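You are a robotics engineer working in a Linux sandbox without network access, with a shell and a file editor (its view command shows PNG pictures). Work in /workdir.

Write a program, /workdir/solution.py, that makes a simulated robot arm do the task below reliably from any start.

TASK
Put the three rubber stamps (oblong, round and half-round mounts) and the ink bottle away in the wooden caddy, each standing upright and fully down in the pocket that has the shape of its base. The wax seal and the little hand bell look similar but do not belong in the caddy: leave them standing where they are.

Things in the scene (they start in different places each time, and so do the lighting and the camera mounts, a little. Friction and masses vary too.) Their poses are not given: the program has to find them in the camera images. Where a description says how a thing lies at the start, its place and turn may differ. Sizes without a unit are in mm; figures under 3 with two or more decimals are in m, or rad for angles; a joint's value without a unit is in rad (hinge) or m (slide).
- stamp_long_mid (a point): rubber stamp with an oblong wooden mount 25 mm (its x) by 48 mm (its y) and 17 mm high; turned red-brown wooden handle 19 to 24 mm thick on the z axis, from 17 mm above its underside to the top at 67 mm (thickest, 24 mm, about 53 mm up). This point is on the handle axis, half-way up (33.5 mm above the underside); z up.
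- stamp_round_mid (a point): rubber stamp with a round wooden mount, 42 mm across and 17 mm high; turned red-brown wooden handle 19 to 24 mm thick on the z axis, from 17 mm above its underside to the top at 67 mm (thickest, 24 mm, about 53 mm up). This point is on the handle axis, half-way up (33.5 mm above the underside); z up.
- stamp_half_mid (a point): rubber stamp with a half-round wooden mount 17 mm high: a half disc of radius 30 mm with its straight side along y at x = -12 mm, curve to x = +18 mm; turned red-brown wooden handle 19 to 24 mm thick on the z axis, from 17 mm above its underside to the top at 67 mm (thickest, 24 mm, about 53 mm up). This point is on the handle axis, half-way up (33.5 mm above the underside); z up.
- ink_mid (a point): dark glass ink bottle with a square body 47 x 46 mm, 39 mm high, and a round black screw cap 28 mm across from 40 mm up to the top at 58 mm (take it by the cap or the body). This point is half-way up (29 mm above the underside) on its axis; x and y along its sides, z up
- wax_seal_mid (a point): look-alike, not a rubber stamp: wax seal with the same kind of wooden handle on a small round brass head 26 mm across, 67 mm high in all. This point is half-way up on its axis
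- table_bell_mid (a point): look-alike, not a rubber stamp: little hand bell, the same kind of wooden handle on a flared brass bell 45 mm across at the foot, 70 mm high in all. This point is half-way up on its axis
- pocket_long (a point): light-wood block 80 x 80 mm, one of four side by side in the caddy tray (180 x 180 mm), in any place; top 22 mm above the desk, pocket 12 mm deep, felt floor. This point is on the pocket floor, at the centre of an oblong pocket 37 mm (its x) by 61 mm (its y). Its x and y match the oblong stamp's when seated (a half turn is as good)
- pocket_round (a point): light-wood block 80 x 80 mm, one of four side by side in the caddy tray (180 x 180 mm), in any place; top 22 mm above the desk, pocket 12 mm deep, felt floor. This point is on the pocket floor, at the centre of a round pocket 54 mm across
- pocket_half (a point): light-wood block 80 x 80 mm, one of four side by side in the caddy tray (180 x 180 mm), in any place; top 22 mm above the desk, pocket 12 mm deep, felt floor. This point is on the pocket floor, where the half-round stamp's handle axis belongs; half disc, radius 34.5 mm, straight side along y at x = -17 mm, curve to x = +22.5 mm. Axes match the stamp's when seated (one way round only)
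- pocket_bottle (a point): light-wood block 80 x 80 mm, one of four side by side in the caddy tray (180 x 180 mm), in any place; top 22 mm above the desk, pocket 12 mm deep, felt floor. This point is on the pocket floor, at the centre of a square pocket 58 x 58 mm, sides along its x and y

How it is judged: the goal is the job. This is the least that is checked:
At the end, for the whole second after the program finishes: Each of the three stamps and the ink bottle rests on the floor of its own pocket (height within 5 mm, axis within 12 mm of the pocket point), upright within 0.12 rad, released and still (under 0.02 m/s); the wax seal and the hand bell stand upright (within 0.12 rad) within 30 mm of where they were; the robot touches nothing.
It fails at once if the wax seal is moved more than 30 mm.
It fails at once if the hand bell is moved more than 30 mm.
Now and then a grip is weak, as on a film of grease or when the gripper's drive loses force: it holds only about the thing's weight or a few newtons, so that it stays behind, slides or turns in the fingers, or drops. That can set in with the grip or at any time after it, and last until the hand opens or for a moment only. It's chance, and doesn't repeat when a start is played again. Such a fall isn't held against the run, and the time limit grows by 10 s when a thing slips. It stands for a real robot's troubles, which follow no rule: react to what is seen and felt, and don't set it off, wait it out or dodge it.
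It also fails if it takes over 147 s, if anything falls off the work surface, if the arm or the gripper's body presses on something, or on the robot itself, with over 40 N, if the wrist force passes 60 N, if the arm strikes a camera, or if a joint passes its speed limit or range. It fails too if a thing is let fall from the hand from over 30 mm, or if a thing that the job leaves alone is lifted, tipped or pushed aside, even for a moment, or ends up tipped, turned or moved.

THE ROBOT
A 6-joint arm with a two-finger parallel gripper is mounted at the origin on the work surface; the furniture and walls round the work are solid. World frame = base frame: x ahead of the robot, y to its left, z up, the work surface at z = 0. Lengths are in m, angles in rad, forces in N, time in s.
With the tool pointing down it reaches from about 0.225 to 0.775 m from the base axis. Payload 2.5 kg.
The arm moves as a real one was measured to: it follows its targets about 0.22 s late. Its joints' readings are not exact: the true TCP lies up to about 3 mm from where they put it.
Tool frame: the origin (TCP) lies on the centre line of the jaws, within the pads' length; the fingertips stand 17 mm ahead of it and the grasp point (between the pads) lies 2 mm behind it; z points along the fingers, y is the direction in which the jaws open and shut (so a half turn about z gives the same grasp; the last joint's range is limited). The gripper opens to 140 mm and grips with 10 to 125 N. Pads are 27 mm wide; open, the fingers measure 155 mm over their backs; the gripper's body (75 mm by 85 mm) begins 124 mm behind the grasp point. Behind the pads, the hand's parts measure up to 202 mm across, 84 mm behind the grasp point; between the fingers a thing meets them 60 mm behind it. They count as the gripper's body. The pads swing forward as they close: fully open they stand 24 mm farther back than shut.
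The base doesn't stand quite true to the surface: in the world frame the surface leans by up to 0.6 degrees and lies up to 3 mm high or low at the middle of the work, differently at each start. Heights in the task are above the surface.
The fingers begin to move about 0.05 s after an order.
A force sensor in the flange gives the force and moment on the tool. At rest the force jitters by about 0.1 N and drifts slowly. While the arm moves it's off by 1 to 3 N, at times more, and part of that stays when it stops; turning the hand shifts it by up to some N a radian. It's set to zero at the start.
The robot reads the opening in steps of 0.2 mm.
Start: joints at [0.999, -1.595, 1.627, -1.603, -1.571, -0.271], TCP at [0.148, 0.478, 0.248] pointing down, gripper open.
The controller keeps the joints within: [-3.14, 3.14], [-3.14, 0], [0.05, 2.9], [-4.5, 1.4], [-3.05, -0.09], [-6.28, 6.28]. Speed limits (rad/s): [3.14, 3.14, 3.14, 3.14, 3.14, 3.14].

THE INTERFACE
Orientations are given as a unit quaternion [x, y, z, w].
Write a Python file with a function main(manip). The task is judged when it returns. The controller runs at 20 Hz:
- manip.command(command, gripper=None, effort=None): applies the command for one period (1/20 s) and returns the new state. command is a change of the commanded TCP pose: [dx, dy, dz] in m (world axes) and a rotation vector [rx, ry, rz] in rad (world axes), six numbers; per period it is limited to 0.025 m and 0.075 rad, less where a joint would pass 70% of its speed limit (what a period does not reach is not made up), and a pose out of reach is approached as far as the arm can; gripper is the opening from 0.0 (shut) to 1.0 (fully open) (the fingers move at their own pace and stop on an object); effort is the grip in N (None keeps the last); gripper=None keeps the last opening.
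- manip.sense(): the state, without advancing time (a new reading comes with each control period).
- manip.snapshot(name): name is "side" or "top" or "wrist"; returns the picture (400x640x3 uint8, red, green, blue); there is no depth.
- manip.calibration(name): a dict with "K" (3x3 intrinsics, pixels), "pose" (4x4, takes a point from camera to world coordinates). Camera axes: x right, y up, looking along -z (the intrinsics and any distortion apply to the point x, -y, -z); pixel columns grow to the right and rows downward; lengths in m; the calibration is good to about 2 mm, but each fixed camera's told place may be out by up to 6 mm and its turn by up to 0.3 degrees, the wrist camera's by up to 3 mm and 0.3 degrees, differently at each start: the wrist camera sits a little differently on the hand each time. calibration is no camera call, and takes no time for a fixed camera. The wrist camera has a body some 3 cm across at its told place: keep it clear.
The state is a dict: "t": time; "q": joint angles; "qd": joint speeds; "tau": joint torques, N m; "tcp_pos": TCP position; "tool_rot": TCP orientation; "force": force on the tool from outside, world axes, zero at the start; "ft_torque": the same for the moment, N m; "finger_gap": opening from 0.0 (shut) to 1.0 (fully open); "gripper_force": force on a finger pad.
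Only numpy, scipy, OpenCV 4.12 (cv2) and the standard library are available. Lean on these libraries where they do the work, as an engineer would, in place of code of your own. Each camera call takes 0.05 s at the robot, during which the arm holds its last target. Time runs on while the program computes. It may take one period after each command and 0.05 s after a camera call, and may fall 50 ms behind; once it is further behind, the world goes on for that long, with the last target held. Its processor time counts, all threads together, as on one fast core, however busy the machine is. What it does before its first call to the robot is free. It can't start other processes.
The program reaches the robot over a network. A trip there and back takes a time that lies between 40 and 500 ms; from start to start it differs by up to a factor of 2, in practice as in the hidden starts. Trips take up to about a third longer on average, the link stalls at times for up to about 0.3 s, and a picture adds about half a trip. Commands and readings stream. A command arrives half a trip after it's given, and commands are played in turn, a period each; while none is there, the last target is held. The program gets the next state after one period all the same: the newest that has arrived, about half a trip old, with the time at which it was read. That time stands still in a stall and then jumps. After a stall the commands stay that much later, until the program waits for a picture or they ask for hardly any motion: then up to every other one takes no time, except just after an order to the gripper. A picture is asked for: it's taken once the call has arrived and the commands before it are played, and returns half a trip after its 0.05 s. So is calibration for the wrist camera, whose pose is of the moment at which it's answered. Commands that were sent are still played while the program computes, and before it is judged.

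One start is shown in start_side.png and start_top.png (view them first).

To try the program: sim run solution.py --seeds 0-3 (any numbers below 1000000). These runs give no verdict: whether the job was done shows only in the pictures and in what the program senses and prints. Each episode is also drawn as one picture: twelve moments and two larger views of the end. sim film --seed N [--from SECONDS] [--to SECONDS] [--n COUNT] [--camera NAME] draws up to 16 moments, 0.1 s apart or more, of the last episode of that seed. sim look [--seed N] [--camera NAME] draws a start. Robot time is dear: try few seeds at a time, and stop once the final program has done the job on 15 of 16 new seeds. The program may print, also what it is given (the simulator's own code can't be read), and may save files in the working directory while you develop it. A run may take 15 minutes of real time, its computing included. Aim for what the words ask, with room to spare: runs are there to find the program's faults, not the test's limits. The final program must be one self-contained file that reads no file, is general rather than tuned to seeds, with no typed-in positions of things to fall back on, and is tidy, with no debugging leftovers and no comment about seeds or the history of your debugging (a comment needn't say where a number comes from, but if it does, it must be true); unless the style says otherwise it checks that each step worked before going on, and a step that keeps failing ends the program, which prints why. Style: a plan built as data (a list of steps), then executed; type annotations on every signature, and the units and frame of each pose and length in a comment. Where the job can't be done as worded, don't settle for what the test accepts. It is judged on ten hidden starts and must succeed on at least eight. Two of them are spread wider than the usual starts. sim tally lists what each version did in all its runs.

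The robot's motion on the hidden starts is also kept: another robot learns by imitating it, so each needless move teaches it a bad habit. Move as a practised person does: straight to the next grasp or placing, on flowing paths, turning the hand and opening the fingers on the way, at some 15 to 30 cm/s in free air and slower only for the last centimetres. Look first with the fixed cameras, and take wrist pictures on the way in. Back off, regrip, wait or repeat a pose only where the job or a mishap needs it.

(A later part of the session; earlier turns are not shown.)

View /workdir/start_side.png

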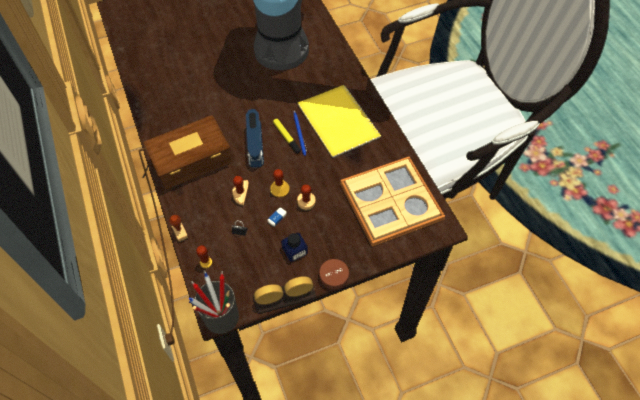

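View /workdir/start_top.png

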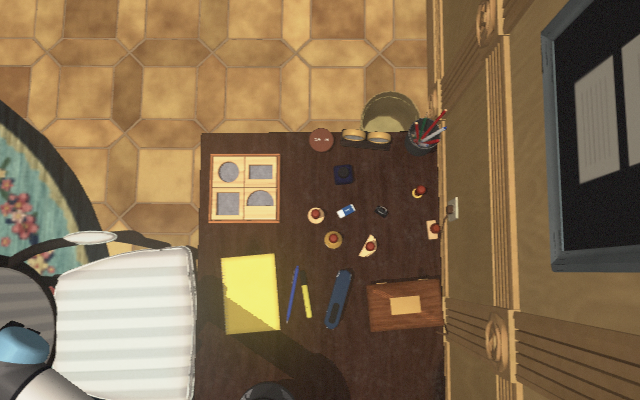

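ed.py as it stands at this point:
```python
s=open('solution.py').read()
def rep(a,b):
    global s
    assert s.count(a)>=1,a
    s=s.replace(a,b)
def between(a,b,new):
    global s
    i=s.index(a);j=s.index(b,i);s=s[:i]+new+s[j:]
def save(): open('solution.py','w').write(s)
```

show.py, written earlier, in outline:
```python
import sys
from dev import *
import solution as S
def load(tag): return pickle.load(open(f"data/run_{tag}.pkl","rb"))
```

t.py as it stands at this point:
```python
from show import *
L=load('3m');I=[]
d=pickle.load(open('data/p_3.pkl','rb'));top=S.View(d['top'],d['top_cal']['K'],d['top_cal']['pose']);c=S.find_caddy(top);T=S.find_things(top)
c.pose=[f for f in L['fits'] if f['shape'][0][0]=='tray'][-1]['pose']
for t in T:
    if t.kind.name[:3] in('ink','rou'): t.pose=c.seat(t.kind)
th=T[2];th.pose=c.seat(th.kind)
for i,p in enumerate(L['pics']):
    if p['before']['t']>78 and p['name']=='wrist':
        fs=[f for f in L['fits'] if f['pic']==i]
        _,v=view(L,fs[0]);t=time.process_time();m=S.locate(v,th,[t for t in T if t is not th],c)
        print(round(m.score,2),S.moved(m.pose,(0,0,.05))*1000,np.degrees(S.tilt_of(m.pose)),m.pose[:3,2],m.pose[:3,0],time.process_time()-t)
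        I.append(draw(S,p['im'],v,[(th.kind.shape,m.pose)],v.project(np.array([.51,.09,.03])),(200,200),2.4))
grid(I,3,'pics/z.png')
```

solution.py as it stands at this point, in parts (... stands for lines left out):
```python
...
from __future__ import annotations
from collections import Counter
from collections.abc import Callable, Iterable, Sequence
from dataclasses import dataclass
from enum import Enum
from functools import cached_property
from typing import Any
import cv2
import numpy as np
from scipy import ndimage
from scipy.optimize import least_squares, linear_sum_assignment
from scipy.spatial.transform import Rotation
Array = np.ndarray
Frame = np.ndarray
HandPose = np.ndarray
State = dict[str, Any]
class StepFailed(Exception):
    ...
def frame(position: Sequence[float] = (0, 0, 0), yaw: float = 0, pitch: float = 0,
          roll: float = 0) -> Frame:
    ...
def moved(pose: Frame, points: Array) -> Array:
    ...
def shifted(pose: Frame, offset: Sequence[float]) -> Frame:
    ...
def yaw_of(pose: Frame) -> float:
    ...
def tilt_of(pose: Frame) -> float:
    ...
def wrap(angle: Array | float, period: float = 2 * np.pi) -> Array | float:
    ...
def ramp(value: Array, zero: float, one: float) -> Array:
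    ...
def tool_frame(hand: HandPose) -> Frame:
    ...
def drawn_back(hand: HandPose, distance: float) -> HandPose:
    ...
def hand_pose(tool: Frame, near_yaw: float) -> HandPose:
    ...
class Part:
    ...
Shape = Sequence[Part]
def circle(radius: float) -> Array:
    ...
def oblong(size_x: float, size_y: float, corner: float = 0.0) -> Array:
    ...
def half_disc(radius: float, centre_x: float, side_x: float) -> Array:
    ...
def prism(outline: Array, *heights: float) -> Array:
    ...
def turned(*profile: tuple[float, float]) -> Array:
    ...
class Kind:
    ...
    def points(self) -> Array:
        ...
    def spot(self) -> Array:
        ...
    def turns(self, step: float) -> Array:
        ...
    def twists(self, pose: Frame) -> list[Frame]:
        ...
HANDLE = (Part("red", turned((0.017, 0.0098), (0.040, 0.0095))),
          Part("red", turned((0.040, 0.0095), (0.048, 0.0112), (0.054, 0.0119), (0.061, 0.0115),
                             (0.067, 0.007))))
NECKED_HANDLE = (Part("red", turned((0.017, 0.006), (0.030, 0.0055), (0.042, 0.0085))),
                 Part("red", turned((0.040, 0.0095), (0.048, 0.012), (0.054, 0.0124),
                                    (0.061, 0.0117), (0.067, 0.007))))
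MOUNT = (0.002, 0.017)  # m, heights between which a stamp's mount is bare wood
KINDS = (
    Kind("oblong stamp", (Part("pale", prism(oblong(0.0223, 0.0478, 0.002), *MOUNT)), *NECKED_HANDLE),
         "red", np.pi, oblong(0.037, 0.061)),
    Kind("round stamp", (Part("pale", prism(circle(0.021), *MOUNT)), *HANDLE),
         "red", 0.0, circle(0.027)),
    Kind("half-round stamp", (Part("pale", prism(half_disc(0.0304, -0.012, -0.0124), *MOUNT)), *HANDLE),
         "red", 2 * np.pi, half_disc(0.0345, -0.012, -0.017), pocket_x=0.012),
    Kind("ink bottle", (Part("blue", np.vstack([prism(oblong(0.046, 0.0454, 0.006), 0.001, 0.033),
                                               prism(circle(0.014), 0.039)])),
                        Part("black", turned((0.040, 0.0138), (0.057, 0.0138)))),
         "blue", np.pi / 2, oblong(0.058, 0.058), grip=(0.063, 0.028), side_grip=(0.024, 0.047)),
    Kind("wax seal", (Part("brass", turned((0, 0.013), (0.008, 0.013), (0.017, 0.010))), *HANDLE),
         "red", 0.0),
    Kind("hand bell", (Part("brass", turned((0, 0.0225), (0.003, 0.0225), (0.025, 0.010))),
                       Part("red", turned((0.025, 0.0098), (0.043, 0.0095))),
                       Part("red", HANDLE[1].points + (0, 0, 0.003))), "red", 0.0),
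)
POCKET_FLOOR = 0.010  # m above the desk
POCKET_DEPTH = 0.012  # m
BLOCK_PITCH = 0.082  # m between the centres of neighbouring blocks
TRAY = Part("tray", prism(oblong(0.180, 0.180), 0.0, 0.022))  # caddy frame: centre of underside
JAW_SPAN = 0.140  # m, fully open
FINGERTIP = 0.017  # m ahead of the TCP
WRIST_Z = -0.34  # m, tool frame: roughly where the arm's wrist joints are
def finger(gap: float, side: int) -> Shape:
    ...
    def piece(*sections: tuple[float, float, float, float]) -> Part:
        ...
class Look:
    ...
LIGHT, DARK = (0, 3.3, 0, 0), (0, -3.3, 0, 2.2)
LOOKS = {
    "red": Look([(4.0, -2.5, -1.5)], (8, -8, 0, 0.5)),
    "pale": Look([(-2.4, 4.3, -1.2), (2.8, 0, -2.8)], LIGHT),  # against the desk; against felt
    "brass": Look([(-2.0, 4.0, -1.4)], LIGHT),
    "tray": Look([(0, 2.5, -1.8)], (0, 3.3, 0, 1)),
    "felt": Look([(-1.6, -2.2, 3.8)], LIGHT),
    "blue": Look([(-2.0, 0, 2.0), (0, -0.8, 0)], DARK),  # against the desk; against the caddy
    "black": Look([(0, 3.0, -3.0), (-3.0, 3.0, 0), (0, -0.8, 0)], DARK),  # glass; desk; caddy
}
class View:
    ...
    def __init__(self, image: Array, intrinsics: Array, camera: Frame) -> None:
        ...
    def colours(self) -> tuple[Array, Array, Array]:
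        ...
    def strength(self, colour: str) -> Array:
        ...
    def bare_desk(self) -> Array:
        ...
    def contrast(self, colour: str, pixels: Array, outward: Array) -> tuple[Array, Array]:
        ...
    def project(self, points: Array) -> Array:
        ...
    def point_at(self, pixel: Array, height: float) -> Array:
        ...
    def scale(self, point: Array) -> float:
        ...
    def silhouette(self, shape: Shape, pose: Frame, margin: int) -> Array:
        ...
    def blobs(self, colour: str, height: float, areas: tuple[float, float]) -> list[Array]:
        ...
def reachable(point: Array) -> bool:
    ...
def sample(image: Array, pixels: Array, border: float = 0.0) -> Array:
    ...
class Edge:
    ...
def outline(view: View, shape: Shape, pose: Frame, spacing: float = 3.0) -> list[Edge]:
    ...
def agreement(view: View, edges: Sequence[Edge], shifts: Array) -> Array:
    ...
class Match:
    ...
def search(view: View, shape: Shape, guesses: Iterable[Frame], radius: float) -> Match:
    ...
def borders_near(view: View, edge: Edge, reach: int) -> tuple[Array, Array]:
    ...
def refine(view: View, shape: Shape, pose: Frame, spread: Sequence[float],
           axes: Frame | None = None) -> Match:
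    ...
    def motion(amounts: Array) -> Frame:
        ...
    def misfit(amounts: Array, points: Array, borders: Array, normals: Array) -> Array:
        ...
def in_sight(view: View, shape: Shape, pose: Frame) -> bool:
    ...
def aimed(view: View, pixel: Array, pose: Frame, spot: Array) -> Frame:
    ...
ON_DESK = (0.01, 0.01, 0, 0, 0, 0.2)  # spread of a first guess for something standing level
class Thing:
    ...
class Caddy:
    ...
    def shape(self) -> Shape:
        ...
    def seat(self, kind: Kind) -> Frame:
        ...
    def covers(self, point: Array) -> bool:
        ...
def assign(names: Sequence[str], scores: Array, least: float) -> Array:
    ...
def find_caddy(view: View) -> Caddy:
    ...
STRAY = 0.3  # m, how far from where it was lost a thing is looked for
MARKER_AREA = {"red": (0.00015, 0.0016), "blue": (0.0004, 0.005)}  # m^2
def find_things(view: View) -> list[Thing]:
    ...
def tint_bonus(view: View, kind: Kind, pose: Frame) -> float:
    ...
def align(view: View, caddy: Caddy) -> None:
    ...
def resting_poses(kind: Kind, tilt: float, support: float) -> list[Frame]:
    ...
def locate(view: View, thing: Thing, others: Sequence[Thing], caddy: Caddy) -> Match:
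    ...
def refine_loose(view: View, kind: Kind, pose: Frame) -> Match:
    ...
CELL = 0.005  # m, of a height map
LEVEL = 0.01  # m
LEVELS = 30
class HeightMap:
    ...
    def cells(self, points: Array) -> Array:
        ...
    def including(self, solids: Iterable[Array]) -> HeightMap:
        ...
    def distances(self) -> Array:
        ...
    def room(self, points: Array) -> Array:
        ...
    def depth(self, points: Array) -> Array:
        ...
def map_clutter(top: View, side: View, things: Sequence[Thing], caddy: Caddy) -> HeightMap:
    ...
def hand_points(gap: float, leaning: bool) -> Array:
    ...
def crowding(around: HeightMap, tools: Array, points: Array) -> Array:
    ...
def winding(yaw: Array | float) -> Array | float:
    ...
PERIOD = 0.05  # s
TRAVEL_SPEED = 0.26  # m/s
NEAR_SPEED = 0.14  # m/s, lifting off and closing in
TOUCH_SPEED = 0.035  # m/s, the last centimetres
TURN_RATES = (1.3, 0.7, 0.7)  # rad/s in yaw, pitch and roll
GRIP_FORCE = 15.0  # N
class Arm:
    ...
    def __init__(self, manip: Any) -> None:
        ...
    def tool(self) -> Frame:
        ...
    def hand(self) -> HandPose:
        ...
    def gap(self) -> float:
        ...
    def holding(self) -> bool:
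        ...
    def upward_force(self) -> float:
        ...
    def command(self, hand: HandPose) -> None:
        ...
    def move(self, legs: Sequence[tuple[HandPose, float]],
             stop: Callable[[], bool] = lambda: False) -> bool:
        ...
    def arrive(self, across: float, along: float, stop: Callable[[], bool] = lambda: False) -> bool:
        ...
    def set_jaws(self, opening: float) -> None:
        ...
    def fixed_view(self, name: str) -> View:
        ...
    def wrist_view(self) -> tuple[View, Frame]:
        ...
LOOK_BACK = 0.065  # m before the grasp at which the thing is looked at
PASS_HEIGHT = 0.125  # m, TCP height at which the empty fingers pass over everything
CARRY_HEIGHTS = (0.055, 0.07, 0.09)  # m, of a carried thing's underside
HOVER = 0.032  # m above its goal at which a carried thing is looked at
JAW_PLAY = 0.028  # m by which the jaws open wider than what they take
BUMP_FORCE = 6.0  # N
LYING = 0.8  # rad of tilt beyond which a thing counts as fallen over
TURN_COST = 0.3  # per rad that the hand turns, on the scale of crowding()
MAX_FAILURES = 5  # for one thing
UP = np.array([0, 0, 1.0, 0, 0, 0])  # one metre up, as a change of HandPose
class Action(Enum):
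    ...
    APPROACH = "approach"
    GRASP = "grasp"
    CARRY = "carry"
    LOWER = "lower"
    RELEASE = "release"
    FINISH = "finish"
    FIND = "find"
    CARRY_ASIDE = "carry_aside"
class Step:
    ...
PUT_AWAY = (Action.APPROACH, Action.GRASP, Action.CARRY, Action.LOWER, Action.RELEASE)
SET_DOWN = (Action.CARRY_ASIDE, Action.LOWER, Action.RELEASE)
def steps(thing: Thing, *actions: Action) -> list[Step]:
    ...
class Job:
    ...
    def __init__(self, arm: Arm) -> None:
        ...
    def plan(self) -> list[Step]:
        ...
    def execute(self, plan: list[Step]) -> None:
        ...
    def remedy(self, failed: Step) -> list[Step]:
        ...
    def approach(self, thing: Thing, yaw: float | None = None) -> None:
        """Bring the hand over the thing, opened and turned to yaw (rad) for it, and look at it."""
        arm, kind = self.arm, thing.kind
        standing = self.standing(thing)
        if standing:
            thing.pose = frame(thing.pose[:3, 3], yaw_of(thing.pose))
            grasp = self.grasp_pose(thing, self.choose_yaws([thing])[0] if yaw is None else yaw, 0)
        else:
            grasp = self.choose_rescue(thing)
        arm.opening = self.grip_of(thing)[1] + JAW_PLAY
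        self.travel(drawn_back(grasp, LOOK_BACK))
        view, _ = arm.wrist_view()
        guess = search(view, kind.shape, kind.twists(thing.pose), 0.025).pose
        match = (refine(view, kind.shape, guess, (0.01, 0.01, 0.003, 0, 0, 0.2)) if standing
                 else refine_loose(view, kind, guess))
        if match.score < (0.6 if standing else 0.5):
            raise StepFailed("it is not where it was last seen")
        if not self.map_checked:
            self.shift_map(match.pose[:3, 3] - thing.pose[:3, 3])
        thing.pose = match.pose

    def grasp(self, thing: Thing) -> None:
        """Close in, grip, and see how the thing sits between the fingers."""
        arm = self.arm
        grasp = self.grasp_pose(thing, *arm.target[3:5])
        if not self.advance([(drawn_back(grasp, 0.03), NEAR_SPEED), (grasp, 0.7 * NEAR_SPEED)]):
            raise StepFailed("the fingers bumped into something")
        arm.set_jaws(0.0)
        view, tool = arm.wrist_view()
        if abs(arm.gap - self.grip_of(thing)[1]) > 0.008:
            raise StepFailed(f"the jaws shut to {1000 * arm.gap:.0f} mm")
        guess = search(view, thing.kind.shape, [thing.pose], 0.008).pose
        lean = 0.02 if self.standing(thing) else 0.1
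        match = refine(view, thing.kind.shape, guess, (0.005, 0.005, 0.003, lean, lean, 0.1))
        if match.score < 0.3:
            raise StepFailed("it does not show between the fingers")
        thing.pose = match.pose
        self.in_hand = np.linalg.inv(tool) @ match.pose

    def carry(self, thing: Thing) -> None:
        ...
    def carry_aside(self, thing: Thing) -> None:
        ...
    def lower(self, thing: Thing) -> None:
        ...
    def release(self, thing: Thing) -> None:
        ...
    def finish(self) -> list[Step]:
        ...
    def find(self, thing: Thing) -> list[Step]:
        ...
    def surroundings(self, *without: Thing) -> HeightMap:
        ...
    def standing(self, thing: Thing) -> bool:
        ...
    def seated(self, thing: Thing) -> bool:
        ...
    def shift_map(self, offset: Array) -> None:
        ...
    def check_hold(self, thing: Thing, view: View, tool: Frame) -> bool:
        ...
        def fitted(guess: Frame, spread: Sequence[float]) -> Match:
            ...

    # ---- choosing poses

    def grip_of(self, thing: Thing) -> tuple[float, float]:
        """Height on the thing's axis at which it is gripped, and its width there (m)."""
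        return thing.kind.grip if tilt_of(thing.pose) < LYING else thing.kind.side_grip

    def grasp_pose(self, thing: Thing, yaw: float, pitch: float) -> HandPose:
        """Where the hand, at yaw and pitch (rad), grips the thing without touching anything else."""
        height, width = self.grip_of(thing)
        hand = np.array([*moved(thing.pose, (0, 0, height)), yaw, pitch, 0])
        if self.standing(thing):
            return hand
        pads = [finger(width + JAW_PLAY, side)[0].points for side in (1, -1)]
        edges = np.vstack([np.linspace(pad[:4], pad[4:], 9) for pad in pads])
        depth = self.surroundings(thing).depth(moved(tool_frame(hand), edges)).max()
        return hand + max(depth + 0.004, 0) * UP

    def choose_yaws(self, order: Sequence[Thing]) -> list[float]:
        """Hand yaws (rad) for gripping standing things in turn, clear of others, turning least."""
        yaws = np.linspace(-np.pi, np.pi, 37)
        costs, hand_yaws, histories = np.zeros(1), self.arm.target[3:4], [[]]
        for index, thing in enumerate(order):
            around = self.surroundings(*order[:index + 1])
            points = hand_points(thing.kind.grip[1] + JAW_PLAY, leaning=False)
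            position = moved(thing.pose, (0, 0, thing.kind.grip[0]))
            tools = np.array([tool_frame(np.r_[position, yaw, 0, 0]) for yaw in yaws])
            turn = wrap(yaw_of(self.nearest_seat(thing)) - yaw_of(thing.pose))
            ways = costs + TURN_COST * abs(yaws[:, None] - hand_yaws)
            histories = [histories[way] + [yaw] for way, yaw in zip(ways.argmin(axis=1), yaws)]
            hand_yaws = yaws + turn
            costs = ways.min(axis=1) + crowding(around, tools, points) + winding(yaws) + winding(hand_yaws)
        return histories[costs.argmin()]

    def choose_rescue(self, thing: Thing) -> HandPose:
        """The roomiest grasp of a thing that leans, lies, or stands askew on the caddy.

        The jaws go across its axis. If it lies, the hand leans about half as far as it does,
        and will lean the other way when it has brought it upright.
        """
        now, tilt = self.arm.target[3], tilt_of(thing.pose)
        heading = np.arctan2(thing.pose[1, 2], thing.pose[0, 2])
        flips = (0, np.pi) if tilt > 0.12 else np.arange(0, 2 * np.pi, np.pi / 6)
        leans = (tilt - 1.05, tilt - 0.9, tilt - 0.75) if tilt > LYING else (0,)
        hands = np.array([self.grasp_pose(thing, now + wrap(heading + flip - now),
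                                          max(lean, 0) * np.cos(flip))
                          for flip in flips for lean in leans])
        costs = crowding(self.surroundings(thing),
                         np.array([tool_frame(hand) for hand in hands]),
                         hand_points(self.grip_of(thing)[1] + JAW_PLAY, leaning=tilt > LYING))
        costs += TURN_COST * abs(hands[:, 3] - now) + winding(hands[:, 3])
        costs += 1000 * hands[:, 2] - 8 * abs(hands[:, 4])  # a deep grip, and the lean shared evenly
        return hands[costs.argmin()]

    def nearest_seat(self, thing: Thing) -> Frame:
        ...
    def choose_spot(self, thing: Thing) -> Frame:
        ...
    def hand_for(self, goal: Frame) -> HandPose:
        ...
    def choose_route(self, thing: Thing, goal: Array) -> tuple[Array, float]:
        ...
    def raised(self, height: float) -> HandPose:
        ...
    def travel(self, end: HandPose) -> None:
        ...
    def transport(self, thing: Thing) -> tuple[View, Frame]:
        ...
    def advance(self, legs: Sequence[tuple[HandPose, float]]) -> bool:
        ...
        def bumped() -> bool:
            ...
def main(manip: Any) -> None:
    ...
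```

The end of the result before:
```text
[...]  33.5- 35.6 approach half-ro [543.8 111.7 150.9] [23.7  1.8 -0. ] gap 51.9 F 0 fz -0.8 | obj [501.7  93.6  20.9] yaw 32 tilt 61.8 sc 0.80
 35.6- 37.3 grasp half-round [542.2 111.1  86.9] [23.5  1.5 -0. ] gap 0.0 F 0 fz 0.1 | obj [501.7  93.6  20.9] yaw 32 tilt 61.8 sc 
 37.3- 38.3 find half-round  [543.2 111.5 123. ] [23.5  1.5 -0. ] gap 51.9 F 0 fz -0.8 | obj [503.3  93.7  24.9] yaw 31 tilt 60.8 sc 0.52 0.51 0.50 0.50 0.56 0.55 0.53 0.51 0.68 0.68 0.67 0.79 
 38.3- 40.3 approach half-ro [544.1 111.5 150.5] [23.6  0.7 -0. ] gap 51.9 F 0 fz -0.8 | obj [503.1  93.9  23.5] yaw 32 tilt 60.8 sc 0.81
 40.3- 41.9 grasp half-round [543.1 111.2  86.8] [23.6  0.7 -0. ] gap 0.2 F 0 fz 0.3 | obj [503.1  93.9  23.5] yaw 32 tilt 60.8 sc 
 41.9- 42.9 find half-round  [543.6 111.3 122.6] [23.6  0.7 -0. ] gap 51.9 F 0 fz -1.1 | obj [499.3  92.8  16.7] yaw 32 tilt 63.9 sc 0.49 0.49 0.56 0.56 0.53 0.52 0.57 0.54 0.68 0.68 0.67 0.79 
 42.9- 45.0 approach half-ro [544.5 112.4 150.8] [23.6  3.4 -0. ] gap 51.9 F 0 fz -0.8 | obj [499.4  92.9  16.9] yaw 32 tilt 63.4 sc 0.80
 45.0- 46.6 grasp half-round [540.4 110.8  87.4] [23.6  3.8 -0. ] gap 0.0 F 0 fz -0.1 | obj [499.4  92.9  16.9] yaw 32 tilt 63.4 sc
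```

```bash
cd /workdir; python3 - <<'E'
from ed import *
between("    def grasp_pose(self","    def choose_yaws",'''    def grasp_pose(self, thing: Thing, yaw: float, pitch: float) -> tuple[HandPose, float]:
        """Where the hand, at yaw and pitch (rad), grips the thing without touching anything else.

        Also returns how far (m) the TCP has to stay above the thing's axis for that.
        """
        height, width = self.grip_of(thing)
        lower = (0, 0.006, 0.012) if tilt_of(thing.pose) > LYING else (0,)  # m down the axis
        hands = [np.r_[moved(thing.pose, (0, 0, height - down)), yaw, pitch, 0] for down in lower]
        if self.standing(thing):
            return hands[0], 0.0
        around = self.surroundings(thing)
        pads = [finger(width + JAW_PLAY, side)[0].points for side in (1, -1)]
        edges = np.vstack([np.linspace(pad[:4], pad[4:], 9) for pad in pads])
        rises = np.array([max(around.depth(moved(tool_frame(hand), edges)).max() + 0.004, 0)
                          for hand in hands])
        best = np.argmin(rises + 0.3 * np.array(lower))
        return hands[best] + rises[best] * UP, float(rises[best])

''')
rep("if yaw is None else yaw, 0)\n","if yaw is None else yaw, 0)[0]\n")
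rep("grasp = self.grasp_pose(thing, *arm.target[3:5])","grasp, _ = self.grasp_pose(thing, *arm.target[3:5])")
between("        hands = np.array([self.grasp_pose(thing, now","        costs = crowding(self.surr",'''        grasps = [self.grasp_pose(thing, now + wrap(heading + flip - now), max(lean, 0) * np.cos(flip))
                  for flip in flips for lean in leans]
        hands, rises = (np.array(values) for values in zip(*grasps))
        if rises.min() > FINGERTIP + 0.005:
            raise StepFailed("there is no room for the fingers beside it")
''')
rep("costs += 1000 * hands[:, 2] -","costs += 1000 * rises -")
rep("flips = (0, np.pi) if tilt > 0.12 else np.arange(0, 2 * np.pi, np.pi / 6)","flips = ((0, 0.25, -0.25, np.pi, np.pi + 0.25, np.pi - 0.25) if tilt > 0.12 and thing.kind.marker == \"red\"\n                 else (0, np.pi) if tilt > 0.12 else np.arange(0, 2 * np.pi, np.pi / 6))")
save()
E
cat > t.py <<'E'
from show import *
L=load('3m')
d=pickle.load(open('data/p_3.pkl','rb'));top,side=[S.View(d[n],d[n+'_cal']['K'],d[n+'_cal']['pose']) for n in('top','side')]
class A: target=np.array([.5,.09,.13,-.58,0,0])
j=S.Job.__new__(S.Job);j.arm=A;j.caddy=S.find_caddy(top);j.things=S.find_things(top);S.align(side,j.caddy);j.clutter=S.map_clutter(top,side,j.things,j.caddy)
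j.caddy.pose=[f for f in L['fits'] if f['shape'][0][0]=='tray'][-1]['pose']
for e in L['ev']:
    for t in j.things:
        if e['step'].endswith(t.kind.name): t.pose=e['pose']
th=j.things[2];h=np.arctan2(th.pose[1,2],th.pose[0,2]);print(j.things[-1].pose[:3,3]*1000,S.moved(th.pose,(0,0,.05))*1000)
for f in (-.5,-.25,0,.25,.5): print(f,[round(j.grasp_pose(th,h+f,l)[1]*1000) for l in(0,.15,.3)])
print(j.choose_rescue(th)*1000)
E
python3 t.py
```

```text
[575.6  91.3   8.5] [540.4 110.8  39.2]
-0.5 [29, 26, 21]
-0.25 [32, 28, 26]
0 [35, 37, 38]
0.25 [47, 49, 50]
0.5 [47, 49, 50]
Traceback (most recent call last):
  File "/workdir/t.py", line 12, in <module>
    print(j.choose_rescue(th)*1000)
          ~~~~~~~~~~~~~~~^^^^
  File "/workdir/solution.py", line 1163, in choose_rescue
    raise StepFailed("there is no room for the fingers beside it")
solution.StepFailed: there is no room for the fingers beside it
```

```bash
cd /workdir; python3 - <<'E'
from ed import *
between("        flips = ((0, 0.25","        leans =","        flips = (0, np.pi) if tilt > 0.12 else np.arange(0, 2 * np.pi, np.pi / 6)\n")
save()
E
wc solution.py; cat solution.py | sed -n 560,1260p
```

```text
 1273  7821 62841 solution.py
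    """Find the six standing things, telling those with the same handle apart by their bases."""
    things = []
    for marker, areas in MARKER_AREA.items():
        kinds = [kind for kind in KINDS if kind.marker == marker]
        patches = view.blobs(marker, kinds[0].spot[2], areas)
        matches = [[refine(view, kind.shape, search(
            view, kind.shape, [aimed(view, patch, frame(yaw=yaw), kind.spot)
                               for yaw in kind.turns(np.pi / 12)], 0.008).pose, ON_DESK)
                    for patch in patches] for kind in kinds]
        scores = np.array([[match.score + tint_bonus(view, kind, match.pose) for match in row]
                           for kind, row in zip(kinds, matches)])
        picks = assign([kind.name for kind in kinds], scores, 0.1)
        things += [Thing(kind, row[pick].pose) for kind, row, pick in zip(kinds, matches, picks)]
    return things


def tint_bonus(view: View, kind: Kind, pose: Frame) -> float:
    """Score for the tint of the base: brass reflects less blue than wood."""
    red, blue, light = view.colours
    base = (view.silhouette(kind.shape[:1], pose, 0) > 0) & (light > 1.5) & (red < 1.05)
    if kind.marker != "red" or not base.any():
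        return 0.0
    blueness = np.median(blue[base]) - 0.75
    return float(np.clip(-blueness if kind.shape[0].colour == "brass" else blueness, -0.15, 0.15))


def align(view: View, caddy: Caddy) -> None:
    """Move a fixed camera's told place so that it sees the caddy where that is known to be."""
    match = search(view, caddy.shape, [caddy.pose], 0.03)
    if match.score > 0.3:
        view.camera = shifted(view.camera, caddy.pose[:3, 3] - match.pose[:3, 3])


def resting_poses(kind: Kind, tilt: float, support: float) -> list[Frame]:
    """Poses at a tilt (rad), facing every way, with the lowest corner at height `support` (m)."""
    headings = np.linspace(0, 2 * np.pi, 1 + round(23 * np.sin(tilt)), endpoint=False)
    spins = kind.turns(np.pi / 12 if tilt == 0 else np.pi / 4 if tilt < 1 else np.pi / 2)
    poses = [frame(yaw=heading, pitch=tilt) @ frame(yaw=spin) for heading in headings for spin in spins]
    points = kind.points
    return [shifted(pose, (0, 0, support - moved(pose, points)[:, 2].min())) for pose in poses]


def locate(view: View, thing: Thing, others: Sequence[Thing], caddy: Caddy) -> Match:
    """Find a thing that has got away, whether it now stands, leans or lies."""
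    kind = thing.kind
    taken = [moved(other.pose, other.kind.spot) for other in others if other.kind.marker == kind.marker]
    patches = [patch for patch in view.blobs(kind.marker, 0.03, MARKER_AREA[kind.marker])
               if np.hypot(*(view.point_at(patch, 0.03) - thing.pose[:3, 3])[:2]) < STRAY
               and all(np.hypot(*(patch - view.project(spot))) > 0.018 * view.scale(spot)
                       for spot in taken)]
    best = Match(thing.pose, 0.0)
    for tilt in (0, np.pi / 2, 1.8, 0.3, 0.6, 0.9, 1.25):  # the likelier first
        for patch in patches:
            support = caddy.pose[2, 3] + (POCKET_FLOOR + POCKET_DEPTH / 3) * caddy.covers(
                view.point_at(patch, 0.04))
            tries = [search(view, kind.shape, [aimed(view, patch, pose, kind.spot)], 0.009)
                     for pose in resting_poses(kind, tilt, support)]
            for guess in sorted(tries, key=lambda match: -match.score)[:4]:
                match = refine_loose(view, kind, refine_loose(view, kind, guess.pose).pose)
                best = match if match.score > best.score else best
        if best.score > 0.85:
            break
    return best


def refine_loose(view: View, kind: Kind, pose: Frame) -> Match:
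    """Fit a thing that need not be standing level."""
    return refine(view, kind.shape, pose, (0.01, 0.01, 0.004, 0.15, 0.15, 0.15),
                  frame(moved(pose, (0, 0, 0.03))))


CELL = 0.005  # m, of a height map
LEVEL = 0.01  # m
LEVELS = 30


@dataclass
class HeightMap:
    """How high things reach above the desk, on a grid along world x and y."""
    corner: Array  # m, world frame: the first cell, on the desk
    heights: Array  # m above the desk

    def cells(self, points: Array) -> Array:
        """Grid coordinates, in the first axis, of world points (m)."""
        return np.moveaxis((points - self.corner) / (CELL, CELL, LEVEL), -1, 0)

    def including(self, solids: Iterable[Array]) -> HeightMap:
        """The map with convex solids, each given by its corners (m, world frame), added."""
        heights = self.heights
        for points in solids:
            hull = cv2.convexHull(np.rint(self.cells(points)[1::-1].T).astype(np.int32))
            top = points[:, 2].max() - self.corner[2]
            heights = np.maximum(heights, cv2.fillConvexPoly(np.zeros_like(heights), hull, top))
        return HeightMap(self.corner, heights)

    @cached_property
    def distances(self) -> Array:
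        """For each cell and level, the distance (m) to the nearest cell that reaches above it."""
        return CELL * np.dstack([cv2.distanceTransform(np.uint8(self.heights < (level + 0.1) * LEVEL),
                                                       cv2.DIST_L2, 5) for level in range(LEVELS)])

    def room(self, points: Array) -> Array:
        """Level distance (m) from world points (m) to anything as high as they are."""
        return ndimage.map_coordinates(self.distances, self.cells(points), order=0, mode="nearest")

    def depth(self, points: Array) -> Array:
        """How far (m) world points (m) are below the top of what is at or right beside them."""
        tops = ndimage.map_coordinates(cv2.dilate(self.heights, None), self.cells(points)[:2],
                                       order=0, mode="nearest")
        return self.corner[2] + tops - points[..., 2]


def map_clutter(top: View, side: View, things: Sequence[Thing], caddy: Caddy) -> HeightMap:
    """All else in reach, walls too: a place is free only if a camera sees bare desk through it."""
    masks = [cv2.morphologyEx(cv2.medianBlur(np.uint8(~view.bare_desk()), 3), cv2.MORPH_CLOSE,
                              np.ones((7, 7))) for view in (top, side)]
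    for shape, pose in [([TRAY], caddy.pose), *((thing.kind.shape, thing.pose) for thing in things)]:
        masks[0][top.silhouette(shape, pose, 3) > 0] = 0
    regions, _ = ndimage.label(masks[0] == 0)  # the largest is the desk; others only look like it
    masks[0] = np.uint8(regions != 1 + np.bincount(regions.ravel())[1:].argmax())
    corner, size = np.array([0, -0.7, 0]), (180, 280)
    cells = corner + CELL * np.dstack([*np.indices(size), np.zeros(size)])
    solid, heights = np.ones(size, bool), np.zeros(size, np.float32)
    for level in range(LEVELS):
        for view, mask in zip((top, side), masks):
            solid &= sample(mask, view.project(cells + (0, 0, level * LEVEL)), border=1) > 0
        heights[solid] += LEVEL
    return HeightMap(corner, heights)


def hand_points(gap: float, leaning: bool) -> Array:
    """Points (m, tool frame) on the outside of the hand and, if it leans, of the wrist."""
    points = [part.points for side in (1, -1) for part in finger(gap, side)]
    points += [prism(oblong(0.075, 0.085), -0.126, -0.18),
               prism(oblong(0.03, 0.03) + (0.085, 0.022), -0.19)]  # the camera
    if leaning:
        points += [prism(circle(0.06)[::3], -0.26), prism(circle(0.13)[::3], WRIST_Z)]
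    return np.vstack(points)


def crowding(around: HeightMap, tools: Array, points: Array) -> Array:
    """For each tool Frame, a cost for its points' nearness to things and for awkward reach."""
    world = points @ tools[:, :3, :3].transpose(0, 2, 1) + tools[:, None, :3, 3]
    nearness = ramp(around.room(world - (0, 0, 0.01)), 0.035, 0.0)
    wrist = np.hypot(*(tools[:, :2] @ (0, 0, WRIST_Z, 1)).T)  # m from the base axis
    return np.sum(nearness ** 2, axis=1) + 20 * (ramp(wrist, 0.72, 0.8) + ramp(wrist, 0.3, 0.2))


def winding(yaw: Array | float) -> Array | float:
    """A cost for a hand yaw (rad) that winds the last joint far from the middle of its range."""
    return 0.2 * np.maximum(abs(yaw) - 1.5, 0) ** 2


# --------------------------------------------------------------------------------------- arm

PERIOD = 0.05  # s
TRAVEL_SPEED = 0.26  # m/s
NEAR_SPEED = 0.14  # m/s, lifting off and closing in
TOUCH_SPEED = 0.035  # m/s, the last centimetres
TURN_RATES = (1.3, 0.7, 0.7)  # rad/s in yaw, pitch and roll
GRIP_FORCE = 15.0  # N


class Arm:
    """Smooth motion, the gripper and the cameras."""

    def __init__(self, manip: Any) -> None:
        self.manip = manip
        calibration = manip.calibration("wrist")
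        self.state: State = manip.sense()
        self.intrinsics = calibration["K"]  # px
        self.camera_mount = np.linalg.inv(self.tool) @ calibration["pose"]  # camera to tool frame
        self.target = hand_pose(self.tool, 0.0)  # the pose last commanded
        self.opening = self.gap  # m, the jaw gap last commanded

    @property
    def tool(self) -> Frame:
        """Measured pose of the tool."""
        pose = frame(self.state["tcp_pos"])
        pose[:3, :3] = Rotation.from_quat(self.state["tool_rot"]).as_matrix()
        return pose

    @property
    def hand(self) -> HandPose:
        """Measured pose of the hand."""
        return hand_pose(self.tool, self.target[3])

    @property
    def gap(self) -> float:
        """Measured jaw gap (m)."""
        return self.state["finger_gap"] * JAW_SPAN

    @property
    def holding(self) -> bool:
        """Whether the jaws are told to shut and something keeps them apart."""
        return self.opening == 0 and self.gap > 0.008

    @property
    def upward_force(self) -> float:
        """Force (N) on the tool along world z; its zero drifts."""
        return float(self.state["force"][2])

    def command(self, hand: HandPose) -> None:
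        """Command a hand pose for one period."""
        turn = tool_frame(hand)[:3, :3] @ tool_frame(self.target)[:3, :3].T
        change = np.r_[hand[:3] - self.target[:3], Rotation.from_matrix(turn).as_rotvec()]
        self.state = self.manip.command(change, min(self.opening / JAW_SPAN, 1.0), GRIP_FORCE)
        self.target = hand

    def move(self, legs: Sequence[tuple[HandPose, float]],
             stop: Callable[[], bool] = lambda: False) -> bool:
        """Follow straight legs (end pose, speed in m/s), corners rounded; False if stopped."""
        poses = np.array([self.target, *(pose for pose, _ in legs)])
        steps = np.diff(poses, axis=0)
        durations = np.maximum(np.linalg.norm(steps[:, :3], axis=1) / [speed for _, speed in legs],
                               np.linalg.norm(steps[:, 3:] / TURN_RATES, axis=1))
        times = np.r_[0, np.cumsum(durations + 1e-6)]
        window = 7 if times[-1] > 0.2 else 3  # periods over which the speed changes
        clock = PERIOD * np.arange(1 - window // 2, np.ceil(times[-1] / PERIOD) + window // 2 + 1)
        path = np.array([np.interp(clock, times, column) for column in poses.T]).T
        for hand in ndimage.uniform_filter1d(path, window, axis=0, mode="nearest"):
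            self.command(hand)
            if stop():
                return False
        return True

    def arrive(self, across: float, along: float, stop: Callable[[], bool] = lambda: False) -> bool:
        """Let the lagging arm come within (m) of its target, level and in height."""
        for _ in range(30):
            lag = self.hand - self.target
            if np.hypot(*lag[:2]) + 0.05 * np.linalg.norm(lag[3:]) < across and abs(lag[2]) < along:
                return True
            self.command(self.target)
            if stop():
                return False
        self.target = self.hand  # part of the motion was out of reach
        raise StepFailed("the arm did not get to where it was sent")

    def set_jaws(self, opening: float) -> None:
        """Open or shut the jaws to a gap (m), giving them the time to get there."""
        self.opening = opening
        for _ in range(4):
            self.command(self.target)

    def fixed_view(self, name: str) -> View:
        """A picture from a fixed camera."""
        calibration = self.manip.calibration(name)
        view = View(self.manip.snapshot(name), calibration["K"], calibration["pose"])
        self.state = self.manip.sense()
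        return view

    def wrist_view(self) -> tuple[View, Frame]:
        """A wrist picture, taken as the arm runs in to its target, and the tool pose it is of."""
        self.arrive(0.005, 0.015)
        before = self.hand
        image = self.manip.snapshot("wrist")
        self.state = self.manip.sense()
        # The picture falls about midway between the two readings, and the arm is slowing down.
        tool = tool_frame(0.25 * before + 0.75 * self.hand)
        view = View(image, self.intrinsics, tool @ self.camera_mount)
        near, far = (view.silhouette(finger(self.gap, side), tool, 3) for side in (1, -1))
        handle = cv2.dilate(np.uint8(view.strength("red") > 0.3), np.ones((5, 5)))
        view.blind = near | (far & (1 - handle))  # a handle shows in front of the far finger
        return view, tool


# --------------------------------------------------------------------------------------- job

LOOK_BACK = 0.065  # m before the grasp at which the thing is looked at
PASS_HEIGHT = 0.125  # m, TCP height at which the empty fingers pass over everything
CARRY_HEIGHTS = (0.055, 0.07, 0.09)  # m, of a carried thing's underside
HOVER = 0.032  # m above its goal at which a carried thing is looked at
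JAW_PLAY = 0.028  # m by which the jaws open wider than what they take
BUMP_FORCE = 6.0  # N
LYING = 0.8  # rad of tilt beyond which a thing counts as fallen over
TURN_COST = 0.3  # per rad that the hand turns, on the scale of crowding()
MAX_FAILURES = 5  # for one thing
UP = np.array([0, 0, 1.0, 0, 0, 0])  # one metre up, as a change of HandPose


class Action(Enum):
    """What a step does; each is the Job method of that name."""
    APPROACH = "approach"
    GRASP = "grasp"
    CARRY = "carry"
    LOWER = "lower"
    RELEASE = "release"
    FINISH = "finish"
    FIND = "find"
    CARRY_ASIDE = "carry_aside"


@dataclass(frozen=True)
class Step:
    """One entry of the plan."""
    action: Action
    thing: Thing | None = None
    yaw: float | None = None  # rad, world frame: the hand's yaw for the grasp, if chosen ahead


PUT_AWAY = (Action.APPROACH, Action.GRASP, Action.CARRY, Action.LOWER, Action.RELEASE)
SET_DOWN = (Action.CARRY_ASIDE, Action.LOWER, Action.RELEASE)


def steps(thing: Thing, *actions: Action) -> list[Step]:
    """The actions as steps for one thing."""
    return [Step(action, thing) for action in actions]


class Job:
    """What is known of the desk, and the actions that steps are made of."""

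    def __init__(self, arm: Arm) -> None:
        self.arm = arm
        top, side = arm.fixed_view("top"), arm.fixed_view("side")
        self.caddy = find_caddy(top)
< truncated lines 318-435 >
...nd[2] - down[2]
        if not arrived and short > 0.007 and self.caddy.covers(self.goal[:3, 3]):
            raise StepFailed(f"it is stuck {1000 * short:.0f} mm above the pocket floor")

    def release(self, thing: Thing) -> None:
        """Let go, and see that the thing stays where it was put."""
        self.in_hand = None
        self.arm.set_jaws(self.arm.gap + JAW_PLAY)
        view, _ = self.arm.wrist_view()
        self.arm.target = self.arm.hand  # at rest and free: forget any motion that was cut short
        match = refine_loose(view, thing.kind, search(view, thing.kind.shape, [self.goal], 0.012).pose)
        thing.pose = match.pose
        if match.score < 0.25 or not (self.seated(thing) or self.standing(thing)):
            raise StepFailed("it does not sit as it should")
        if self.caddy.covers(self.goal[:3, 3]):
            print(f"{self.arm.state['t']:.1f} s: {thing.kind.name} is in its pocket")

    def finish(self) -> list[Step]:
        """Lift the hand clear, and check that nothing in sight has left its pocket since."""
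        self.arm.move([(self.raised(PASS_HEIGHT + 0.03), TRAVEL_SPEED)])
        view, _ = self.arm.wrist_view()
        for thing in self.things:
            if thing.kind.pocket is None:
                continue
            marked = [part for part in thing.kind.shape if part.colour == thing.kind.marker]
            if in_sight(view, marked, thing.pose) and search(view, marked, [thing.pose], 0.01).score < 0.4:
                self.failures[None] += 1
                if self.failures[None] >= MAX_FAILURES:
                    raise StepFailed(f"the {thing.kind.name} does not stay in its pocket")
                return [Step(Action.FIND, thing), Step(Action.FINISH)]
        return []

    def find(self, thing: Thing) -> list[Step]:
        """Look for a thing that got away, and return the steps that put it away from there."""
        arm = self.arm
        self.in_hand = None
        arm.opening = thing.kind.grip[1] + JAW_PLAY
        arm.move([(self.raised(PASS_HEIGHT), NEAR_SPEED)])
        others = [other for other in self.things if other is not thing]
        for needed in (0.75, 0.65, 0.55):  # score; any but the first look is from a better place
            view, _ = arm.wrist_view()
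            match = locate(view, thing, others, self.caddy)
            if match.score > needed and in_sight(view, thing.kind.shape, match.pose):
                thing.pose = match.pose
                break
            for name in ("side", "top"):
                if match.score < 0.5:
                    view = arm.fixed_view(name)
                    align(view, self.caddy)
                    match = max(match, locate(view, thing, others, self.caddy), key=lambda m: m.score)
            seen = match.score > 0.35
            thing.pose = match.pose if seen else thing.pose
            over = np.array([*moved(thing.pose, thing.kind.spot)[:2], 0, arm.target[3], 0, 0])
            over[:2] -= 0.045 * tool_frame(over)[:2, 0]  # so that it shows beyond the fingers
            self.travel(over + (PASS_HEIGHT if seen else arm.target[2] + 0.06) * UP)
        else:
            raise StepFailed("it is nowhere to be seen")
        if self.seated(thing):
            print(f"{arm.state['t']:.1f} s: {thing.kind.name} is in its pocket")
            return []
        if self.standing(thing):
            return steps(thing, *PUT_AWAY)
        return steps(thing, Action.APPROACH, Action.GRASP, *SET_DOWN, *PUT_AWAY)

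    # ---- what is known

    def surroundings(self, *without: Thing) -> HeightMap:
        """Height map of all on the desk but the given things."""
        solids = [moved(thing.pose, part.points) for thing in self.things if thing not in without
                  for part in thing.kind.shape]
        return self.clutter.including([*solids, moved(self.caddy.pose, TRAY.points)])

    def standing(self, thing: Thing) -> bool:
        """Whether the thing stands upright on the desk."""
        return tilt_of(thing.pose) < 0.12 and not self.caddy.covers(thing.pose[:3, 3])

    def seated(self, thing: Thing) -> bool:
        """Whether the thing stands upright on the floor of its pocket."""
        offset = thing.pose[:3, 3] - self.caddy.seat(thing.kind)[:3, 3]
        return tilt_of(thing.pose) < 0.12 and np.hypot(*offset[:2]) < 0.01 and offset[2] < 0.006

    def shift_map(self, offset: Array) -> None:
        """Move all that the fixed cameras saw by their offset (m) from the wrist camera."""
        self.map_checked = True
        self.caddy.pose = shifted(self.caddy.pose, offset)
        self.clutter.corner = self.clutter.corner + offset
        for thing in self.things:
            thing.pose = shifted(thing.pose, offset)

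    def check_hold(self, thing: Thing, view: View, tool: Frame) -> bool:
        """Measure again how the held thing hangs, as it may have slid or swung in the fingers."""
        shape = thing.kind.shape
        contrasting = [part for part in shape if part.colour != "pale"]  # wood hardly shows on wood
        thing.pose = tool @ self.in_hand
        pivot = shifted(tool, moved(thing.pose, (0, 0, self.grip_of(thing)[0])) - tool[:3, 3])

        def fitted(guess: Frame, spread: Sequence[float]) -> Match:
            guess = search(view, shape, thing.kind.twists(guess), 0).pose
            return refine(view, shape, guess, spread, pivot)
        best = fitted(thing.pose, (0.001, 0.001, 0.002, 0, 0.02, 0.1))
        if min(best.score, search(view, contrasting, [thing.pose], 0).score) < 0.8:
            guesses = [shifted(pivot @ frame(pitch=swing) @ np.linalg.inv(pivot) @ thing.pose,
                               (0, 0, -slide)) for slide in np.arange(-0.012, 0.017, 0.004)
                       for swing in np.arange(-0.72, 0.73, 0.12)]
            slipped = fitted(search(view, shape, guesses, 0).pose,
                             (0.001, 0.001, 0.006, 0.01, 0.1, 0.1))
            drift = np.linalg.norm((best.pose - thing.pose)[:3, 3])
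            if slipped.score > best.score + (0.1 if drift < 0.002 else -0.03):
                best = slipped
        if search(view, contrasting, [best.pose], 0).score < 0.35:
            return False
        thing.pose = best.pose
        self.in_hand = np.linalg.inv(tool) @ best.pose
        return True

    # ---- choosing poses

    def grip_of(self, thing: Thing) -> tuple[float, float]:
        """Height on the thing's axis at which it is gripped, and its width there (m)."""
        return thing.kind.grip if tilt_of(thing.pose) < LYING else thing.kind.side_grip

    def grasp_pose(self, thing: Thing, yaw: float, pitch: float) -> tuple[HandPose, float]:
        """Where the hand, at yaw and pitch (rad), grips the thing without touching anything else.

        Also returns how far (m) the TCP has to stay above the thing's axis for that.
        """
        height, width = self.grip_of(thing)
        lower = (0, 0.006, 0.012) if tilt_of(thing.pose) > LYING else (0,)  # m down the axis
        hands = [np.r_[moved(thing.pose, (0, 0, height - down)), yaw, pitch, 0] for down in lower]
        if self.standing(thing):
            return hands[0], 0.0
        around = self.surroundings(thing)
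        pads = [finger(width + JAW_PLAY, side)[0].points for side in (1, -1)]
        edges = np.vstack([np.linspace(pad[:4], pad[4:], 9) for pad in pads])
        rises = np.array([max(around.depth(moved(tool_frame(hand), edges)).max() + 0.004, 0)
                          for hand in hands])
        best = np.argmin(rises + 0.3 * np.array(lower))
        return hands[best] + rises[best] * UP, float(rises[best])

    def choose_yaws(self, order: Sequence[Thing]) -> list[float]:
        """Hand yaws (rad) for gripping standing things in turn, clear of others, turning least."""
        yaws = np.linspace(-np.pi, np.pi, 37)
        costs, hand_yaws, histories = np.zeros(1), self.arm.target[3:4], [[]]
        for index, thing in enumerate(order):
            around = self.surroundings(*order[:index + 1])
            points = hand_points(thing.kind.grip[1] + JAW_PLAY, leaning=False)
            position = moved(thing.pose, (0, 0, thing.kind.grip[0]))
            tools = np.array([tool_frame(np.r_[position, yaw, 0, 0]) for yaw in yaws])
            turn = wrap(yaw_of(self.nearest_seat(thing)) - yaw_of(thing.pose))
            ways = costs + TURN_COST * abs(yaws[:, None] - hand_yaws)
            histories = [histories[way] + [yaw] for way, yaw in zip(ways.argmin(axis=1), yaws)]
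            hand_yaws = yaws + turn
            costs = ways.min(axis=1) + crowding(around, tools, points) + winding(yaws) + winding(hand_yaws)
        return histories[costs.argmin()]

    def choose_rescue(self, thing: Thing) -> HandPose:
        """The roomiest grasp of a thing that leans, lies, or stands askew on the caddy.

        The jaws go across its axis. If it lies, the hand leans about half as far as it does,
        and will lean the other way when it has brought it upright.
        """
        now, tilt = self.arm.target[3], tilt_of(thing.pose)
        heading = np.arctan2(thing.pose[1, 2], thing.pose[0, 2])
        flips = (0, np.pi) if tilt > 0.12 else np.arange(0, 2 * np.pi, np.pi / 6)
        leans = (tilt - 1.05, tilt - 0.9, tilt - 0.75) if tilt > LYING else (0,)
        grasps = [self.grasp_pose(thing, now + wrap(heading + flip - now), max(lean, 0) * np.cos(flip))
                  for flip in flips for lean in leans]
        hands, rises = (np.array(values) for values in zip(*grasps))
        if rises.min() > FINGERTIP + 0.005:
            raise StepFailed("there is no room for the fingers beside it")
        costs = crowding(self.surroundings(thing),
                         np.array([tool_frame(hand) for hand in hands]),
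                         hand_points(self.grip_of(thing)[1] + JAW_PLAY, leaning=tilt > LYING))
        costs += TURN_COST * abs(hands[:, 3] - now) + winding(hands[:, 3])
        costs += 1000 * rises - 8 * abs(hands[:, 4])  # a deep grip, and the lean shared evenly
        return hands[costs.argmin()]

    def nearest_seat(self, thing: Thing) -> Frame:
        """Of the level poses in which the thing fits its pocket, the one least turned from now."""
        seat, yaw = self.caddy.seat(thing.kind), yaw_of(thing.pose)
        turn = wrap(yaw_of(seat) - yaw, thing.kind.symmetry) if thing.kind.symmetry else 0.0
        return frame(seat[:3, 3], yaw + turn)

    def choose_spot(self, thing: Thing) -> Frame:
        """A nearby pose on free desk in which the hand has room to stand the held thing."""
        around = self.surroundings(thing)
        line = np.linspace(-0.24, 0.24, 25)
        offsets = np.stack(np.meshgrid(line, line, [0.0]), axis=-1).reshape(-1, 3)
        here = np.array([*self.arm.target[:2], self.caddy.pose[2, 3]])
        spot_costs = 5 * np.linalg.norm(offsets, axis=1) + 30 * ramp(around.room(here + offsets), 0.06, 0.03)
        options = []
        for yaw in np.arange(0, 2 * np.pi, np.pi / 8):
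            hand = self.hand_for(frame(here, yaw))
            points = hand_points(self.arm.gap + JAW_PLAY, abs(hand[4]) > 0.3)
            tools = np.tile(tool_frame(hand), (len(offsets), 1, 1))
            tools[:, :3, 3] += offsets
            costs = (spot_costs + crowding(around, tools, points)
                     + TURN_COST * abs(hand[3] - self.arm.target[3]) + winding(hand[3]))
            options.append((costs.min(), frame(here + offsets[costs.argmin()], yaw)))
        return min(options, key=lambda option: option[0])[1]

    def hand_for(self, goal: Frame) -> HandPose:
        """The hand pose that puts the held thing at the goal; a slight lean is left uncorrected."""
        hand = hand_pose(goal @ np.linalg.inv(self.in_hand), self.arm.target[3])
        hand[4:] = np.where(abs(hand[4:]) < 0.06, 0, hand[4:])
        hand[:3] += goal[:3, 3] - (tool_frame(hand) @ self.in_hand)[:3, 3]
        return hand

    def choose_route(self, thing: Thing, goal: Array) -> tuple[Array, float]:
        """A straight or gently bowed track (m, world x and y) to the goal, and a height (m) for it.

        Low is preferred: a thing that slips then has less far to fall.
        """
        around = self.surroundings(thing)
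        start = thing.pose[:2, 3]
        share = np.linspace(0, 1, 25)[:, None]
        line = start + share * (goal[:2] - start)
        sideways = (goal[:2] - start)[::-1] * (1, -1) * 4 * share * (1 - share)
        width = np.hypot(*thing.kind.points[:, :2].T).max() + 0.02
        for height in CARRY_HEIGHTS if tilt_of(thing.pose) < 0.3 else ():
            for bow in (0, 0.05, -0.05, 0.1, -0.1, 0.15, -0.15):
                track = line + bow * sideways
                if around.room(np.c_[track, np.full(len(track), height - 0.018)]).min() > width:
                    return track - line, height
        return 0 * line, CARRY_HEIGHTS[-1]

    # ---- motions

    def raised(self, height: float) -> HandPose:
        """The hand drawn back along its fingers until the TCP is at least at the height (m)."""
        hand = self.arm.target
        fingers = tool_frame(hand)[:3, 2]
        rise = max(height - hand[2], 0.0)
        return hand - np.r_[fingers[:2] * min(rise / abs(fingers[2]), 0.05), -rise, 0, 0, 0]

    def travel(self, end: HandPose) -> None:
        """Take the empty hand up, across and down to a pose."""
        self.arm.move([(self.raised(PASS_HEIGHT), 0.8 * TRAVEL_SPEED),
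                       (end + max(PASS_HEIGHT + 0.01 - end[2], 0.01) * UP, TRAVEL_SPEED),
                       (end, NEAR_SPEED)])

    def transport(self, thing: Thing) -> tuple[View, Frame]:
        """Lift the held thing, take it to just above the goal, and take a wrist picture."""
        arm = self.arm
        down = self.hand_for(self.goal)
        bow, height = self.choose_route(thing, self.goal[:3, 3])
        start, end = arm.target.copy(), down.copy()
        start[2] = end[2] = down[2] + self.caddy.pose[2, 3] - self.goal[2, 3] + height
        route = np.linspace(start, end, len(bow)) + np.pad(bow, ((0, 0), (0, 4)))
        legs = [(start, NEAR_SPEED), *((hand, TRAVEL_SPEED) for hand in route[1:]),
                (down + HOVER * UP, NEAR_SPEED)]
        if arm.move(legs, stop=lambda: not arm.holding):
            seen = arm.wrist_view()
            if arm.holding:
                return seen
        thing.pose = arm.tool @ self.in_hand
        raise StepFailed("it slipped out of the fingers")

    def advance(self, legs: Sequence[tuple[HandPose, float]]) -> bool:
        """Follow the legs to their end; on meeting resistance, ease off and return False."""
        arm = self.arm
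        unloaded = arm.upward_force

        def bumped() -> bool:
            return arm.upward_force - unloaded > BUMP_FORCE
        if arm.move(legs, bumped) and arm.arrive(0.002, 0.005, bumped):
            return True
        arm.command(np.r_[arm.target[:2], min(arm.hand[2] + 0.001, arm.target[2] + 0.02), arm.target[3:]])
```

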